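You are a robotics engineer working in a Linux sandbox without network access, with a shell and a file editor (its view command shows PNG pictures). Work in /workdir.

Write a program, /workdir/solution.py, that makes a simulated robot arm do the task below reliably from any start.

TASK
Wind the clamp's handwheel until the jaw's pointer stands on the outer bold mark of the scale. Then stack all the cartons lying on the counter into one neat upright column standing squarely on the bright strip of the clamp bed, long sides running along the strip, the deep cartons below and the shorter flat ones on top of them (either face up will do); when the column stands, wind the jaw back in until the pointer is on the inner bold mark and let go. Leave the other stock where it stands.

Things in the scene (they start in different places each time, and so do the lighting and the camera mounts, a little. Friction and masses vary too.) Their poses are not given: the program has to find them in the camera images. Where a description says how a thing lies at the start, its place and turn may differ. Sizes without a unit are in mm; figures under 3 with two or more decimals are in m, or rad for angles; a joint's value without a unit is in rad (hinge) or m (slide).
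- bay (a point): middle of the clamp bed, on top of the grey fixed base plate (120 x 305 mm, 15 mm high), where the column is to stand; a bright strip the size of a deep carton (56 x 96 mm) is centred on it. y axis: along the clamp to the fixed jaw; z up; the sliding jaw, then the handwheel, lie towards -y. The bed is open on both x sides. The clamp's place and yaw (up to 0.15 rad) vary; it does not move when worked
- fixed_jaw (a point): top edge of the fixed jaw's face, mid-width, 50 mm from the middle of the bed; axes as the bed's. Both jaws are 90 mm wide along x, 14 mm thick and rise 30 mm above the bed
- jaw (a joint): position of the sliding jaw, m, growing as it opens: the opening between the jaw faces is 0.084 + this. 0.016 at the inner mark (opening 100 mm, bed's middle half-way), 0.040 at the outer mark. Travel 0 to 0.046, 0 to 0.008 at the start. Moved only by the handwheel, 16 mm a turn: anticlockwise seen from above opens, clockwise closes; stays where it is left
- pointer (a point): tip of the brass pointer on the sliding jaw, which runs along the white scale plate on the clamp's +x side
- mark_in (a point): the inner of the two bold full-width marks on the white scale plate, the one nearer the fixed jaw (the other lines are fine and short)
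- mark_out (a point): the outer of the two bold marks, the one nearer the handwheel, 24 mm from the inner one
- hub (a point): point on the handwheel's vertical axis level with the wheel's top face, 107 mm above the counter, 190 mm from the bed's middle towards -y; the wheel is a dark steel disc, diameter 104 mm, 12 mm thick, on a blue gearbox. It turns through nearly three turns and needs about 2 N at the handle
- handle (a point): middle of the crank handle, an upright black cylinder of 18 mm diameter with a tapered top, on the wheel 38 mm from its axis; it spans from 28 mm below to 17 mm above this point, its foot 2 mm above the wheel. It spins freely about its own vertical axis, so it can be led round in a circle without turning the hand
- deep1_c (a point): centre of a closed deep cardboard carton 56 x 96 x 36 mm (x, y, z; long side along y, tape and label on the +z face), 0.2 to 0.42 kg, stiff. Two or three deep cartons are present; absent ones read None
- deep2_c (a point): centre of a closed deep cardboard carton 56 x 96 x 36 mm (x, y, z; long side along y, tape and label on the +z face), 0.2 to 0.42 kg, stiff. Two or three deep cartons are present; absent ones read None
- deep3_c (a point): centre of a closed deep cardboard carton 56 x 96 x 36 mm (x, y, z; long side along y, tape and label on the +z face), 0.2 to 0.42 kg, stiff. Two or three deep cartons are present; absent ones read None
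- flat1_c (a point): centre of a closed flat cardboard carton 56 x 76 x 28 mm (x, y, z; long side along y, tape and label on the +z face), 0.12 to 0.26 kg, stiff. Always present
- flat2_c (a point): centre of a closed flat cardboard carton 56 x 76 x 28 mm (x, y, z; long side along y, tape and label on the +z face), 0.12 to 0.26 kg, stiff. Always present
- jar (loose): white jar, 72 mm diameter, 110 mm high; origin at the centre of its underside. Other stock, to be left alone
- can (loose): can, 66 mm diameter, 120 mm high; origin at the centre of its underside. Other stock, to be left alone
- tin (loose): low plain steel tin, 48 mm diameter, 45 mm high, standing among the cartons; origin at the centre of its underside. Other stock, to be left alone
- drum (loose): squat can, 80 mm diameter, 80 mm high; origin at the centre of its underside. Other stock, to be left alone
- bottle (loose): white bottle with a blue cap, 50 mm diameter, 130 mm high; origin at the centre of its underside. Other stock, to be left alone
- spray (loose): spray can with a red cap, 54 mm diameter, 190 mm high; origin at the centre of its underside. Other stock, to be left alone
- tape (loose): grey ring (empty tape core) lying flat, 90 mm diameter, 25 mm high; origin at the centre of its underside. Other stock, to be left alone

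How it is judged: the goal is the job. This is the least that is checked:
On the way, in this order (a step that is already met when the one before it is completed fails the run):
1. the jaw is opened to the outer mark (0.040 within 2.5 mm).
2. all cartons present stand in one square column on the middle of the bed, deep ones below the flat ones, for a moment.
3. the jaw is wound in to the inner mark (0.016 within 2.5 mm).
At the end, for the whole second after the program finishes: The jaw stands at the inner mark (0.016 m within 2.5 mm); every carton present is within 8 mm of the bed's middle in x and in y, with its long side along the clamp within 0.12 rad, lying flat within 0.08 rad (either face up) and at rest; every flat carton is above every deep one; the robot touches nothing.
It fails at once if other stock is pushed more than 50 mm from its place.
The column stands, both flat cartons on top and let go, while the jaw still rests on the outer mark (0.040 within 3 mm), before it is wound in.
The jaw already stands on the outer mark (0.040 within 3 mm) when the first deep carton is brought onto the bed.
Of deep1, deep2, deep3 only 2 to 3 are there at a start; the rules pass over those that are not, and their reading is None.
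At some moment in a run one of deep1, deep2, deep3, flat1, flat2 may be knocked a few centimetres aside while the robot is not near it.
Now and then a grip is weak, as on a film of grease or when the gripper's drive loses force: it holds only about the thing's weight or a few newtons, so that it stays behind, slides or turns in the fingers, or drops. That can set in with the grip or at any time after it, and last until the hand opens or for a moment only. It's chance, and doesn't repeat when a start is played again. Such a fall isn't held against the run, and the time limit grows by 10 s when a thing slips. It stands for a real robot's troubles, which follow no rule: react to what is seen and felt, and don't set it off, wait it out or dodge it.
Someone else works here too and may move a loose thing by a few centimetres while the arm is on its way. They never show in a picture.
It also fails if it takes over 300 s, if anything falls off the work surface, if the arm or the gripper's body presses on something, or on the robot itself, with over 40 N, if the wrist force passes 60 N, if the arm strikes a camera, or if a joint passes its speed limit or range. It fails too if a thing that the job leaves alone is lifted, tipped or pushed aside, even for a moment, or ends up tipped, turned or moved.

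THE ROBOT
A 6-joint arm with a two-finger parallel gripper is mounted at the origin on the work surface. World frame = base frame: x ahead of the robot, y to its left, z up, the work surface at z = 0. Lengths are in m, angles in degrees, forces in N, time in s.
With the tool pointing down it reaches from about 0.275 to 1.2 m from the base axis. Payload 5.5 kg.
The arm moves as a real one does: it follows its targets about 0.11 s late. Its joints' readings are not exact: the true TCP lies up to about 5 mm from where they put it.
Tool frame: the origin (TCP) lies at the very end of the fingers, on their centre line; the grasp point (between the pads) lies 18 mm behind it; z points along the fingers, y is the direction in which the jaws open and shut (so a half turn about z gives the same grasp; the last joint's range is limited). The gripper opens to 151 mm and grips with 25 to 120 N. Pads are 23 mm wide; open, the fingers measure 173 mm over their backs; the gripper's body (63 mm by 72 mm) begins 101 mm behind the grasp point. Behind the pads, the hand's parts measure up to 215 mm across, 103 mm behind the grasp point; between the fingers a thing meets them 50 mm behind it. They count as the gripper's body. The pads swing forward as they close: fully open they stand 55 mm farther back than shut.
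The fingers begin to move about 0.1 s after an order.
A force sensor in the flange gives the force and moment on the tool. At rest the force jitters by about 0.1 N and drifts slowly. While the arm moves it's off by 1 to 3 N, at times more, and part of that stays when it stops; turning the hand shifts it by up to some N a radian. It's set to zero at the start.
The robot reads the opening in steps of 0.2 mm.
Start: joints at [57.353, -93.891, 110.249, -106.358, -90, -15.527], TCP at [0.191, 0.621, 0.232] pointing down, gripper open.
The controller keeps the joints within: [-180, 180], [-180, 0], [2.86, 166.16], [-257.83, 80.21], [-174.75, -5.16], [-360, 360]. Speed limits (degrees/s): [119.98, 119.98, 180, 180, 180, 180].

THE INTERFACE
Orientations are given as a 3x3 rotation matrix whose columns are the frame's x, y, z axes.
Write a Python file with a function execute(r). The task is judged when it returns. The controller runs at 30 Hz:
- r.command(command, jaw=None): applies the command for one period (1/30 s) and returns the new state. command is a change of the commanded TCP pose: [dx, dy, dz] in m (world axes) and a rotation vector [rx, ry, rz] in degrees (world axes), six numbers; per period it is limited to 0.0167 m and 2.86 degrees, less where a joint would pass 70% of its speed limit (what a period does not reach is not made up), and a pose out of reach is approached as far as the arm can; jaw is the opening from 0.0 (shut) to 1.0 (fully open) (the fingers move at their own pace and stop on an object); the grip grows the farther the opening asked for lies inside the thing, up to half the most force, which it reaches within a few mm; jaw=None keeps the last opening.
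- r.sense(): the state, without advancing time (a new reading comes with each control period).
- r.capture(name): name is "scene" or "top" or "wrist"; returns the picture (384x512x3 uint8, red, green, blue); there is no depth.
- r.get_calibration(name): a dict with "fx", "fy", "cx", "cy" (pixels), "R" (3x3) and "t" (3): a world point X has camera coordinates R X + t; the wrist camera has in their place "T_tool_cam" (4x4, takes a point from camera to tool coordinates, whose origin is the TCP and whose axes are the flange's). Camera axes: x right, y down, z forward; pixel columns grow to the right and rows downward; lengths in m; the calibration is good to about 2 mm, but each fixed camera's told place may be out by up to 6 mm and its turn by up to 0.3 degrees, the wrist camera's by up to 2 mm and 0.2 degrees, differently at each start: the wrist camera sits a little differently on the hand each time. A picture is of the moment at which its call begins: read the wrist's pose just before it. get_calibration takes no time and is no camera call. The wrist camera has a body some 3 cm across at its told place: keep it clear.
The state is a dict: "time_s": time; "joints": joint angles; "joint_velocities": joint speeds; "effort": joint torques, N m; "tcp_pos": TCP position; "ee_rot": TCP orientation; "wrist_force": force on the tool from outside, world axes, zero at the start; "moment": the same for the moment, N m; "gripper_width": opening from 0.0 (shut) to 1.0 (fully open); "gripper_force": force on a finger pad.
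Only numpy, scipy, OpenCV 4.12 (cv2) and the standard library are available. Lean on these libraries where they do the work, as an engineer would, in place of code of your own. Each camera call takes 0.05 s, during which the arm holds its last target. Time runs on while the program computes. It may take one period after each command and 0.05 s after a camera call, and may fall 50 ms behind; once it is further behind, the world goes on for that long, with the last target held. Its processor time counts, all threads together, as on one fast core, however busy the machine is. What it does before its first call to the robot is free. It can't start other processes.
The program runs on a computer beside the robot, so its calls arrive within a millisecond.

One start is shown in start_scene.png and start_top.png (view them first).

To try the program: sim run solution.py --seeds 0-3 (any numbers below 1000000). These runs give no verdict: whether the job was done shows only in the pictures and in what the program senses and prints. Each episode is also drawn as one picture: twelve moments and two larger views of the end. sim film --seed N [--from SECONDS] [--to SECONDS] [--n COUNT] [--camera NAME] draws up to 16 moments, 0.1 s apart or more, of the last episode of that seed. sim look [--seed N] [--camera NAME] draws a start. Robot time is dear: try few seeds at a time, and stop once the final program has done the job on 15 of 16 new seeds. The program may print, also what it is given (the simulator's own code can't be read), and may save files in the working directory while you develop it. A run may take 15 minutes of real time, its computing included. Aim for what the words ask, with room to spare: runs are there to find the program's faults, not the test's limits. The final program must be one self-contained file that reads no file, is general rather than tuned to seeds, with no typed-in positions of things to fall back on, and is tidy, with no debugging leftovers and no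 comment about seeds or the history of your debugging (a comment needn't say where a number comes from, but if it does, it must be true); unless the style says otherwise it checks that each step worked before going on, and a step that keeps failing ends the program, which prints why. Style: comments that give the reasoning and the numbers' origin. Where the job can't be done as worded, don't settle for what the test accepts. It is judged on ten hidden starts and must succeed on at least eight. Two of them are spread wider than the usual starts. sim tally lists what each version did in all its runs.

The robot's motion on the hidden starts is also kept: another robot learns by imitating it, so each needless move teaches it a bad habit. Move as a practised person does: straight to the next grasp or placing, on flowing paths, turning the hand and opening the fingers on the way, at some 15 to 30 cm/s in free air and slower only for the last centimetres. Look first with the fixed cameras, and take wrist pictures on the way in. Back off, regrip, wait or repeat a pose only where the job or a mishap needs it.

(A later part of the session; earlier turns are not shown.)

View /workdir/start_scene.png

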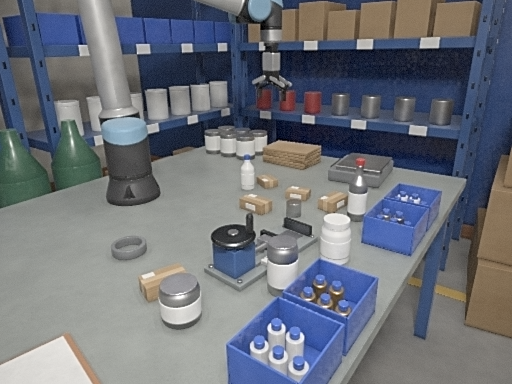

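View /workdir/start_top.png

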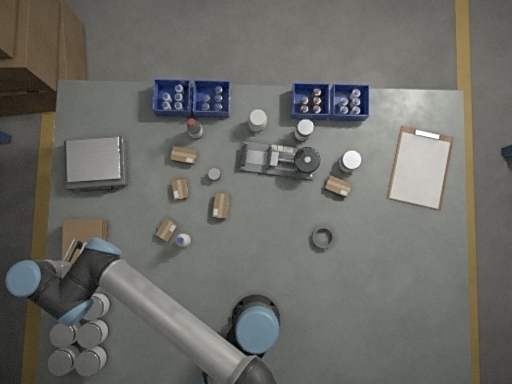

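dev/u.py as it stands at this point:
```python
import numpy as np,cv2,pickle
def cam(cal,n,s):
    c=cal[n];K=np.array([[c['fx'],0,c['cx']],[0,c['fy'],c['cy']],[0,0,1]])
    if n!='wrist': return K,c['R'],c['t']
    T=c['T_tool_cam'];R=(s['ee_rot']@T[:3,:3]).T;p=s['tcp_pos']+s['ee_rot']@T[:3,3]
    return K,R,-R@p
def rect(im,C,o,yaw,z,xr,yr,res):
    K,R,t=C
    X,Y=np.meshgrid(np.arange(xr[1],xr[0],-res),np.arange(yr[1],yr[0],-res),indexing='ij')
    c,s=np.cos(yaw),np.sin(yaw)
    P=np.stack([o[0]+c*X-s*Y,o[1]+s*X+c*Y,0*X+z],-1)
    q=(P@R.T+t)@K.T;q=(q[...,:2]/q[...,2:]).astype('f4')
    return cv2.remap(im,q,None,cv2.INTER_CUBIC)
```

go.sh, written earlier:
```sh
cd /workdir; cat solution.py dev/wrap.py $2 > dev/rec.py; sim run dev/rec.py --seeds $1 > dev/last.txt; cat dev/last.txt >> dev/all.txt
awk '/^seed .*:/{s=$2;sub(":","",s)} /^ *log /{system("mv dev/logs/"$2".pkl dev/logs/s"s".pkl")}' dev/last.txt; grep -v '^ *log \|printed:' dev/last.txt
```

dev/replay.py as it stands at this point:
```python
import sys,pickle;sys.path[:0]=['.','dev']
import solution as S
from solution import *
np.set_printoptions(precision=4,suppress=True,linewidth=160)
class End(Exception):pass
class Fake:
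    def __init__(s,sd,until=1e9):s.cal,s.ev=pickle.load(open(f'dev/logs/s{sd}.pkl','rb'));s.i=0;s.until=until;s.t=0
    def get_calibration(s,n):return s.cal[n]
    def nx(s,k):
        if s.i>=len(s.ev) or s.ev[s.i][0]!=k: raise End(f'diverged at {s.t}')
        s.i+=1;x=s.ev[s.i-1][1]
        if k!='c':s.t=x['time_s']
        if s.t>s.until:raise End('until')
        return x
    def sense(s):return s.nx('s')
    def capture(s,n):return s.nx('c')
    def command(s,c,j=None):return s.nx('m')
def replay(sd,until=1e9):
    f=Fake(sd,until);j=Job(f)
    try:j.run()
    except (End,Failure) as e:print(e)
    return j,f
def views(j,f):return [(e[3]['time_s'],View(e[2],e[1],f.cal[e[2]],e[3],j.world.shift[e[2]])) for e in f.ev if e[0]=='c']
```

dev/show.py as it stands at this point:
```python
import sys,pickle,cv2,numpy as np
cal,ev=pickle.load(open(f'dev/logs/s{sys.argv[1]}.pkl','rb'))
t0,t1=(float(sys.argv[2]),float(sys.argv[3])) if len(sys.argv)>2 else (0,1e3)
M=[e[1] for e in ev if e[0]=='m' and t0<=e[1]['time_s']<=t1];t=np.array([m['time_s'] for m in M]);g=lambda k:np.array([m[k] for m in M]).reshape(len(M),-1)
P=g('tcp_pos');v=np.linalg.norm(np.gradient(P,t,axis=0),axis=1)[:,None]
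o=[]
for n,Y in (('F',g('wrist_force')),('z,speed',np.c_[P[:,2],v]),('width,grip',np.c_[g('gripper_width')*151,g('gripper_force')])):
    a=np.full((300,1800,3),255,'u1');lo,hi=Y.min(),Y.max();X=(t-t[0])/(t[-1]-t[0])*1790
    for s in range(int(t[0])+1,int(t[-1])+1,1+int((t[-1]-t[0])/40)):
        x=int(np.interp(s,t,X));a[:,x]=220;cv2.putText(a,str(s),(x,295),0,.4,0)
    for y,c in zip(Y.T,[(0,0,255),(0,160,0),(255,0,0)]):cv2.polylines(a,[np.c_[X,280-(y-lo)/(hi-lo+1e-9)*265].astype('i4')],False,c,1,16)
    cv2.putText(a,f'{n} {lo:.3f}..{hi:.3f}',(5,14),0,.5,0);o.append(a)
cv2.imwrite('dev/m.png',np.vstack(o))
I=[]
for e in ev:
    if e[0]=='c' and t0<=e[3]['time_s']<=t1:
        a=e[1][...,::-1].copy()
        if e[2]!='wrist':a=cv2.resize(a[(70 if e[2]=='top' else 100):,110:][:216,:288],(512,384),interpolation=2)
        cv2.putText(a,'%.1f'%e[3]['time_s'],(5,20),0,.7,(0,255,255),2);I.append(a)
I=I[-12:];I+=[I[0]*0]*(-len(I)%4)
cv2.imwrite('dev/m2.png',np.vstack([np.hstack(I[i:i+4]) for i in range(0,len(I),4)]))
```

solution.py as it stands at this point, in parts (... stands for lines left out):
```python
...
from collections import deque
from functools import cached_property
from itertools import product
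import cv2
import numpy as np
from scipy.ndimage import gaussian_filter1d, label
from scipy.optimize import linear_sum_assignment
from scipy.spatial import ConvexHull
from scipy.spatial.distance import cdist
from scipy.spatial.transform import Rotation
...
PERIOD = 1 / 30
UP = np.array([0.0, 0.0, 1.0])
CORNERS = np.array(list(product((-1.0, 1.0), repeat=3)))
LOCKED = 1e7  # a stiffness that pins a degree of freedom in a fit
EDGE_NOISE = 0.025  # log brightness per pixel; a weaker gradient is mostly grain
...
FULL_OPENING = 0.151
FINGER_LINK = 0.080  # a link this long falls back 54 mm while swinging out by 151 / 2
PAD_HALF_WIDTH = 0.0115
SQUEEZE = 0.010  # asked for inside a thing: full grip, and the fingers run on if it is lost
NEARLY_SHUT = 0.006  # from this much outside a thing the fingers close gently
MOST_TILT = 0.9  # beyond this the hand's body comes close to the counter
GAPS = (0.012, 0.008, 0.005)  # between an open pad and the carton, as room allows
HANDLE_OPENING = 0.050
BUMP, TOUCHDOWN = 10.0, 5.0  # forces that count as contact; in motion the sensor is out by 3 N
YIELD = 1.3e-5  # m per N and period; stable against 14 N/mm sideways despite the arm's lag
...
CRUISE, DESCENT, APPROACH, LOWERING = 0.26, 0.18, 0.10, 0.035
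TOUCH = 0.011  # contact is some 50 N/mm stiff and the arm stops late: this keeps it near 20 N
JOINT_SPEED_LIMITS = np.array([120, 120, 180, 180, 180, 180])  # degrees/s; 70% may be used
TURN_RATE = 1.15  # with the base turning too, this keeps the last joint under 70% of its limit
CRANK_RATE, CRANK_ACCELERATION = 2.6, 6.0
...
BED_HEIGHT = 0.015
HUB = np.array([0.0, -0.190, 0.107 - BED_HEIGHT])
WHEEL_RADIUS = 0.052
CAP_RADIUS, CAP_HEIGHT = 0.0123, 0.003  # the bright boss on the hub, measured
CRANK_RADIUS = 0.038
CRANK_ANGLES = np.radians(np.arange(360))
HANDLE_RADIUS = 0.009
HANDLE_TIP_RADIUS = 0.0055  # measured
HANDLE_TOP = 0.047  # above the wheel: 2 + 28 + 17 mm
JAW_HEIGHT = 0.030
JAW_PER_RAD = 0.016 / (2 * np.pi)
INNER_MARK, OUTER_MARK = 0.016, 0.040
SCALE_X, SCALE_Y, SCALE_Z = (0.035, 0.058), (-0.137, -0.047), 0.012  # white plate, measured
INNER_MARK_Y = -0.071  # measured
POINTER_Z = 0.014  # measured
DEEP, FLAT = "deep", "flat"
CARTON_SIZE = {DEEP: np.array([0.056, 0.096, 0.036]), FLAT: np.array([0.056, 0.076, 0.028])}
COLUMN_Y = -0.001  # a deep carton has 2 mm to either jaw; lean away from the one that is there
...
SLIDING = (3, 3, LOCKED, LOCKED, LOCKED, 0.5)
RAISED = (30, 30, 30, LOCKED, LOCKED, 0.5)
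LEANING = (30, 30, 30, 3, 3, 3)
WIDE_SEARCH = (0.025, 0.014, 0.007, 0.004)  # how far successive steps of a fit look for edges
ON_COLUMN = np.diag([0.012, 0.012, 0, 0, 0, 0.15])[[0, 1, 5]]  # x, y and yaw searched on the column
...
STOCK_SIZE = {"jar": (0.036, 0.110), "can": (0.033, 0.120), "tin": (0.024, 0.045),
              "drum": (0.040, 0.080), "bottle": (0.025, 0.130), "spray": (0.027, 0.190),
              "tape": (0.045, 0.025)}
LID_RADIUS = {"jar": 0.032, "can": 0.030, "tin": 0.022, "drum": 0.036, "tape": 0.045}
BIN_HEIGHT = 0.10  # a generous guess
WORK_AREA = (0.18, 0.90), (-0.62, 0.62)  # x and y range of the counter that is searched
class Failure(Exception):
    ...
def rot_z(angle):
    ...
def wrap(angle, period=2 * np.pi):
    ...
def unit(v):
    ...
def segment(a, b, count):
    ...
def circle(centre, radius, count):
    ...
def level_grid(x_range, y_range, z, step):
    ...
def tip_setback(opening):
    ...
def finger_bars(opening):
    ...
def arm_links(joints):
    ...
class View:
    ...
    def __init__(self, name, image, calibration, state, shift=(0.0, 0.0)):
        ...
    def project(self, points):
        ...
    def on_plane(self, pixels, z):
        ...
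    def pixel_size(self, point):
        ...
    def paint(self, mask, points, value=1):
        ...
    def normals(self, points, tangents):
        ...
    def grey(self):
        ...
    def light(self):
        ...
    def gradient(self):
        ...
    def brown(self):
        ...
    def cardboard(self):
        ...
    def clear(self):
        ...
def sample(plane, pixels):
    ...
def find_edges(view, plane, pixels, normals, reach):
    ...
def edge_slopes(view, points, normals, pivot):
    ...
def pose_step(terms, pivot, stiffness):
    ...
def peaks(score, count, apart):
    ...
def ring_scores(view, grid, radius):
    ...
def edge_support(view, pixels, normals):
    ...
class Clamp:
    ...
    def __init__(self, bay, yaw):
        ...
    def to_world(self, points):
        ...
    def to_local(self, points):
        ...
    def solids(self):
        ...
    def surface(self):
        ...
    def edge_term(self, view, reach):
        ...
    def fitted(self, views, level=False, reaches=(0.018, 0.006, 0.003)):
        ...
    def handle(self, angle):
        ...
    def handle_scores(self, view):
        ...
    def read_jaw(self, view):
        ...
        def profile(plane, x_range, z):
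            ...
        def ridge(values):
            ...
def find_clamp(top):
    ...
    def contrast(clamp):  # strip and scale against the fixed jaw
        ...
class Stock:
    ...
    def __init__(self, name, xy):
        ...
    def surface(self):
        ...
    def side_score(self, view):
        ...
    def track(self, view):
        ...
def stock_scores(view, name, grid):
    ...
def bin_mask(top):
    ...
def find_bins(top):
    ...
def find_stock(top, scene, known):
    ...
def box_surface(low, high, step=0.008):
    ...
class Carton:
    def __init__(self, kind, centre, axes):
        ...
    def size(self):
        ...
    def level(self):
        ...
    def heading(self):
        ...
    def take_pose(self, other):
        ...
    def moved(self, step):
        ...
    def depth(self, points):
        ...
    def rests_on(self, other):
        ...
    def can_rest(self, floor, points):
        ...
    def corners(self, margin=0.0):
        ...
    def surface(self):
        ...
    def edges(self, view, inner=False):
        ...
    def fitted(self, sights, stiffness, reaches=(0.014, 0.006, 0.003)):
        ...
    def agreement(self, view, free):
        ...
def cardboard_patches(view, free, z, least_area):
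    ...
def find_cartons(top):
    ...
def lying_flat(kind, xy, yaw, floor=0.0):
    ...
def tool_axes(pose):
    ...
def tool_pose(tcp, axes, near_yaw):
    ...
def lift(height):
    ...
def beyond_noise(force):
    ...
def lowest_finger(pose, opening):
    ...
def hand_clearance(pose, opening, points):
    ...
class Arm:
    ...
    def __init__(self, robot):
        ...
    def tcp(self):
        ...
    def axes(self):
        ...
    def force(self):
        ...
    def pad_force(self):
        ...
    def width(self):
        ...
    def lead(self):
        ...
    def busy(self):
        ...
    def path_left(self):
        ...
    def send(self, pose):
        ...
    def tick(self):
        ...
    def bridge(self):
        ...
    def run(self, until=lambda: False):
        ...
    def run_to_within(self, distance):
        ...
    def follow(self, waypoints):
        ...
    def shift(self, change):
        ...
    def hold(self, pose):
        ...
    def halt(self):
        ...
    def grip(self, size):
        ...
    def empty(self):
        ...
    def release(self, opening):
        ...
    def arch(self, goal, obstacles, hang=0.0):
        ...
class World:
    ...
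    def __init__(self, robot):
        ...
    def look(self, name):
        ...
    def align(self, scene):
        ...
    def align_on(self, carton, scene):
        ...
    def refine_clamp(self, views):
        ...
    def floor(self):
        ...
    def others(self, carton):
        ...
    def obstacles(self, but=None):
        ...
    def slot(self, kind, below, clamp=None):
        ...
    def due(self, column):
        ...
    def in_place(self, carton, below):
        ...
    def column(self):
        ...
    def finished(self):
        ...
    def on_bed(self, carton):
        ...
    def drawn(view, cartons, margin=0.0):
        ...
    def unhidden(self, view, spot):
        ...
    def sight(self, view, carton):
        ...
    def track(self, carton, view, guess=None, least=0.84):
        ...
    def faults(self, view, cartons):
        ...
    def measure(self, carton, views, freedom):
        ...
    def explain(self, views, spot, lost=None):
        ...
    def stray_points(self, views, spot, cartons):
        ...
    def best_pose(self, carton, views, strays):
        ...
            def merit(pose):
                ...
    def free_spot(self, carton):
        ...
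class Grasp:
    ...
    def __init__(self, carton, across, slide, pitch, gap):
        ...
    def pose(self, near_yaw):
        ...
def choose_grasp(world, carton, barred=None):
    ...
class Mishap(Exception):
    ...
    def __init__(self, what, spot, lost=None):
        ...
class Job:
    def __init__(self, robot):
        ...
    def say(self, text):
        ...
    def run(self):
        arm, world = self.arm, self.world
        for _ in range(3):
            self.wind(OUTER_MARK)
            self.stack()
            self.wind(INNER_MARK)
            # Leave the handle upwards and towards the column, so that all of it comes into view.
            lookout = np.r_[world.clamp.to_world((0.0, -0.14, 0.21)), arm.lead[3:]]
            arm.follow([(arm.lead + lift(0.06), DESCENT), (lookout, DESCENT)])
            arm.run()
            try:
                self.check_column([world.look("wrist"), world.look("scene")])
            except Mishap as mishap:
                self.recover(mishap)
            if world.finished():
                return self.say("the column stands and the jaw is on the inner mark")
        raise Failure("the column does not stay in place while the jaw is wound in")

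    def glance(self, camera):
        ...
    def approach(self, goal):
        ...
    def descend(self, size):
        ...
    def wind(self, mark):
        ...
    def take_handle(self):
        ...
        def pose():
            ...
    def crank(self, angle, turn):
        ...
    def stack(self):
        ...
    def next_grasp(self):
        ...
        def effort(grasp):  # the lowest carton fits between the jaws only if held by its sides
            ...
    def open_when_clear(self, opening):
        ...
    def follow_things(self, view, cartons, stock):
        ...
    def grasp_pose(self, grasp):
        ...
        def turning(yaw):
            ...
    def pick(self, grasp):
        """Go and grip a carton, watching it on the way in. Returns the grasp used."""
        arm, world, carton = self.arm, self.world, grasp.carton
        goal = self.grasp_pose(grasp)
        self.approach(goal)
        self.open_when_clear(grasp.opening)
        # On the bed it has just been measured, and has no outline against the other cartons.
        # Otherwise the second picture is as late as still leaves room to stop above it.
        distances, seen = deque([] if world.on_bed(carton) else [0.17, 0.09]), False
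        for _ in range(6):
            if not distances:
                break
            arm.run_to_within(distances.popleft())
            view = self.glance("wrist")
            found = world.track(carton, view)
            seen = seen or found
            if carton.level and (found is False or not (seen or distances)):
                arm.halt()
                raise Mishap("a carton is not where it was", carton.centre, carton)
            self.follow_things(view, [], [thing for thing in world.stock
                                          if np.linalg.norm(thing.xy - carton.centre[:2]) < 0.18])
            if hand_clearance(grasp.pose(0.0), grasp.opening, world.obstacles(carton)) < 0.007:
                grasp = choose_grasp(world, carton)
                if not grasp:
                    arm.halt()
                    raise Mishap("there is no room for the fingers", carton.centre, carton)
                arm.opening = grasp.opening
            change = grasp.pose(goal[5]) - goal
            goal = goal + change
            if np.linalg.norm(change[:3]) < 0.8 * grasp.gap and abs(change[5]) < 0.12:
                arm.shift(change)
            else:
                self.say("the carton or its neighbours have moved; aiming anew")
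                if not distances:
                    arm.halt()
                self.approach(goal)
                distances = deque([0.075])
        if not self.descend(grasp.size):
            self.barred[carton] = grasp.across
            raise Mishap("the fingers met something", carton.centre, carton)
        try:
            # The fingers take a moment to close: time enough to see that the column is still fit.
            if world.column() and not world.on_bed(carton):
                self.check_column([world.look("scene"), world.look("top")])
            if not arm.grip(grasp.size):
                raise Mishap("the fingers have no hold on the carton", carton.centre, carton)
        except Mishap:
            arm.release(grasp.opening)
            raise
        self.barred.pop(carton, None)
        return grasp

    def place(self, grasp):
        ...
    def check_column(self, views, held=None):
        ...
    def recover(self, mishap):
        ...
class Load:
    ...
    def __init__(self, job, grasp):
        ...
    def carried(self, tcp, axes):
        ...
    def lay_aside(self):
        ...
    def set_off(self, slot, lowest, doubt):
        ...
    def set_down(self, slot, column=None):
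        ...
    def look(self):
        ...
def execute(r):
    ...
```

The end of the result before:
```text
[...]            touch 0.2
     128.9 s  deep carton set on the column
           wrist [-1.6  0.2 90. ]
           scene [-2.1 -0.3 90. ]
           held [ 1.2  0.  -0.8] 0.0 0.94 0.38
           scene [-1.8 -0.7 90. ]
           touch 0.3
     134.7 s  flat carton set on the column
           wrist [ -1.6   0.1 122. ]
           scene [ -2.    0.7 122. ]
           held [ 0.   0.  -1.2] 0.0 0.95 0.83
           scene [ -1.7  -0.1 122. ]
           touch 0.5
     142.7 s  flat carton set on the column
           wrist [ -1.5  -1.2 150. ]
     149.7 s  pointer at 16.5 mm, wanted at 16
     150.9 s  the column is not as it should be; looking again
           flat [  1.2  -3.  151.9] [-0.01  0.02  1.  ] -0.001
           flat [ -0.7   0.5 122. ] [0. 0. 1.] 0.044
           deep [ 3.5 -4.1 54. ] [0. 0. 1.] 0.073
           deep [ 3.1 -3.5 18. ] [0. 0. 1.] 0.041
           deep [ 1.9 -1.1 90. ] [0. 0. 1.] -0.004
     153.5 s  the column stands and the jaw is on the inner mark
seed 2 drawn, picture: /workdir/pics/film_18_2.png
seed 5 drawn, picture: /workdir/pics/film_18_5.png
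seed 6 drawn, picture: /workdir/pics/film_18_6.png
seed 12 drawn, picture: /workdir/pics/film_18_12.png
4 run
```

```bash
cd /workdir; export OPENBLAS_NUM_THREADS=1; python3 - <<'E'
import re
s=open('dev/wrap.py').read()
s=s[:s.index("    finally:")]+'''    finally:
        import os;os.makedirs(f'dev/logs/{name}.pkl',exist_ok=True)
        for i in range(0,len(q.ev),500):_pk.dump((q.cal,q.ev[i:i+500]),open(f'dev/logs/{name}.pkl/{i:06d}','wb'))
'''
open('dev/wrap.py','w').write(s)
open('dev/u.py','a').write('''
def load(sd):
    import os,glob
    p=f'dev/logs/s{sd}.pkl'
    if not os.path.isdir(p):return pickle.load(open(p,'rb'))
    x=[pickle.load(open(f,'rb')) for f in sorted(glob.glob(p+'/0*'))]
    return x[0][0],sum((a[1] for a in x),[])
''')
s=open('dev/replay.py').read().replace("pickle.load(open(f'dev/logs/s{sd}.pkl','rb'))","load(sd)").replace("import solution as S","from u import load\nfrom copy import copy,deepcopy\nimport solution as S");open('dev/replay.py','w').write("import os;os.environ['OPENBLAS_NUM_THREADS']='1'\n"+s)
s=open('dev/show.py').read().replace("pickle.load(open(f'dev/logs/s{sys.argv[1]}.pkl','rb'))","load(sys.argv[1])");open('dev/show.py','w').write("from u import load\n"+s)
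s=open('dev/go.sh').read().replace('system("mv','system("rm -rf dev/logs/s"s".pkl; cp solution.py dev/logs/"$2".pkl/; mv');open('dev/go.sh','w').write(s)
E
cat > dev/t5.py <<'E'
import sys,io,contextlib;sys.path.insert(0,'dev')
from replay import *
of=World.faults;ot=World.track;om=World.measure;oe=World.explain
def snapw(w):
    w=copy(w);w.robot=None;w.cartons=[copy(c) for c in w.cartons];w.stock=deepcopy(w.stock);return w
def tr(self,c,v,*a):
    o=c.centre;r=ot(self,c,v,*a)
    if v.name=='wrist' and r is not None:print('        track',self.cartons.index(c),r,np.round((c.centre-o)*1e3,1)[:2],'yaw %.0f'%np.degrees(np.arctan2(v.tool[1,0],v.tool[0,0])),np.round((c.centre-v.origin)*1e3))
    return r
D=[]
def ex(self,views,spot,lost=None):
    D.append((sd,'explain',snapw(self),views,spot,self.cartons.index(lost) if lost else None));oe(self,views,spot,lost)
def fa(self,v,cs):
    if sys._getframe(2).f_code.co_name=='check_column':D.append((sd,'faults',snapw(self),[v],[self.cartons.index(c) for c in cs],self.robot.t))
    return of(self,v,cs)
World.track=tr;World.explain=ex;World.faults=fa
for sd in sys.argv[2:]:replay(sd)
pickle.dump(D,open('dev/'+sys.argv[1],'wb'))
E
python3 dev/t5.py D1.pkl 2 6| grep -v 'scene\|held\|touch\|wrist'; python3 dev/show.py 6 30 47
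```

View /workdir/dev/m2.png

View /workdir/pics/film_18_5.png

```text
        track 0 True [-1.9 -2.7] yaw 65 [ 199. -364. -455.]
        track 3 True [-3.1 -3.8] yaw 65 [ 192. -239. -451.]
        track 4 True [-5.6 -4.2] yaw 65 [  58. -281. -451.]
        track 0 True [-0.2 -0.4] yaw 51 [ 105. -176. -453.]
        track 1 True [-5.9 -5.3] yaw 51 [  72. -660. -453.]
        track 2 True [-2.2 -5.2] yaw 51 [ 275. -164. -449.]
        track 3 True [0.1 0.7] yaw 51 [  99.  -51. -449.]
        track 4 True [-0.5 -0.3] yaw 51 [ -36.  -94. -449.]
        track 0 True [-2.9 -1.4] yaw 38 [  12.   12. -445.]
        track 1 True [-0.9  0.4] yaw 38 [ -18. -470. -445.]
        track 3 True [-0.9  1. ] yaw 38 [   8.  140. -441.]
        track 4 True [-0.3  1.3] yaw 38 [-126.   97. -441.]
  11.7 s  pointer at 40.2 mm, wanted at 40
        track 2 True [19.1  0.9] yaw -64 [  -1.   84. -369.]
  15.0 s  the carton or its neighbours have moved; aiming anew
        track 2 True [-0.1  0.7] yaw -64 [ -28.  102. -274.]
  22.2 s  deep carton set on the column
        track 3 True [8.9 8.7] yaw -128 [  64.  100. -369.]
  25.1 s  the carton or its neighbours have moved; aiming anew
        track 3 True [-1.4 -0.1] yaw -131 [  69.   51. -273.]
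  31.1 s  deep carton set on the column
        track 4 True [ 6.2 10.2] yaw -60 [ -35.  116. -285.]
  34.0 s  the carton or its neighbours have moved; aiming anew
        track 4 True [ 0.9 -0.5] yaw -58 [ -22.   94. -269.]
  39.5 s  deep carton set on the column
        track 1 True [6.7 9. ] yaw -168 [  87.    5. -372.]
  41.5 s  the carton or its neighbours have moved; aiming anew
        track 1 True [0.5 1.2] yaw -169 [  88.    1. -276.]
  43.5 s  the carton slipped out of the fingers; looking again
        track 1 True [ 0.7 -1.8] yaw -169 [  85.   -5. -295.]
        track 1 True [-0.2 -0. ] yaw -169 [  85.   -5. -298.]
        track 1 True [0.1 0.1] yaw -169 [  85.   -5. -299.]
  49.2 s  flat carton set on the column
        track 0 True [ 7.1 12.2] yaw -87 [  16.  111. -289.]
  51.5 s  the carton or its neighbours have moved; aiming anew
        track 0 True [ 0.1 -0.3] yaw -87 [  23.   96. -267.]
  56.6 s  flat carton set on the column
  64.0 s  pointer at 16.2 mm, wanted at 16
  65.4 s  the column stands and the jaw is on the inner mark
        track 0 True [ 5.2 -3. ] yaw 73 [ 306. -593. -442.]
        track 0 True [-0.4  0.5] yaw 65 [ 248. -477. -455.]
        track 1 True [ 6.2 -0.6] yaw 65 [  62. -146. -455.]
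        track 2 True [ 4.7 -2.4] yaw 65 [ 139. -369. -451.]
        track 3 True [ 4.3 -2.1] yaw 65 [ 293. -302. -451.]
        track 0 True [-0.5  0.1] yaw 51 [ 157. -287. -452.]
        track 1 True [-1.   0.9] yaw 51 [ -29.   44. -452.]
        track 2 True [-0.   0.2] yaw 51 [  48. -179. -448.]
        track 3 True [-0.   1.2] yaw 51 [ 203. -111. -448.]
  11.5 s  pointer at 40.0 mm, wanted at 40
        track 4 True [-7.7  1.8] yaw 26 [-124.  -35. -365.]
  12.9 s  the carton or its neighbours have moved; aiming anew
        track 4 True [-0.4  0.4] yaw 30 [ -84.  -22. -274.]
  18.3 s  deep carton set on the column
        track 2 True [-5.9  1.5] yaw 127 [ -21.   43. -304.]
        track 2 True [0.6 0.9] yaw 151 [  52.  -32. -284.]
  22.1 s  the carton slipped out of the fingers; looking again
        track 2 True [ 0.3 -0.5] yaw 157 [  69.  -50. -289.]
        track 2 True [ 0.1 -0. ] yaw 157 [  69.  -50. -292.]
        track 2 True [-0.1 -0.1] yaw 157 [  69.  -50. -292.]
  27.5 s  deep carton set on the column
        track 3 True [-7.   1.4] yaw 81 [ -27.   29. -320.]
        track 3 True [0.  0.8] yaw 78 [ -37.  -52. -287.]
  30.8 s  the column is not as it should be; looking again
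       flat [-24.8 172.   -1.5] [-0.  0.  1.] 1.495
       flat [-214.2  483.8   -1. ] [-0.  0.  1.] -1.114
       deep [ 37.9 104.   24.6] [-0.31 -0.41  0.86] 0.506
       deep [ 17.  339.8   3. ] [-0. -0.  1.] -0.175
       deep [-0.1  0.5 18. ] [0. 0. 1.] 0.001
  45.9 s  the carton slid 6 mm and turned 0.05 rad in the grip
  48.8 s  deep carton set on the column
        track 3 True [ 1.4 -0.4] yaw -102 [  38.   98. -284.]
  55.4 s  deep carton set on the column
        track 0 True [0.6 0.8] yaw -31 [ -66.  110. -372.]
        track 0 True [-1.1 -0. ] yaw -8 [ -81.   34. -291.]
  62.4 s  flat carton set on the column
        track 1 True [-2.2  0.6] yaw -152 [  66.   58. -372.]
        track 1 True [-1.3  1. ] yaw -157 [  83.   15. -294.]
  71.1 s  flat carton set on the column
  78.5 s  pointer at 16.0 mm, wanted at 16
  79.8 s  the column stands and the jaw is on the inner mark
```

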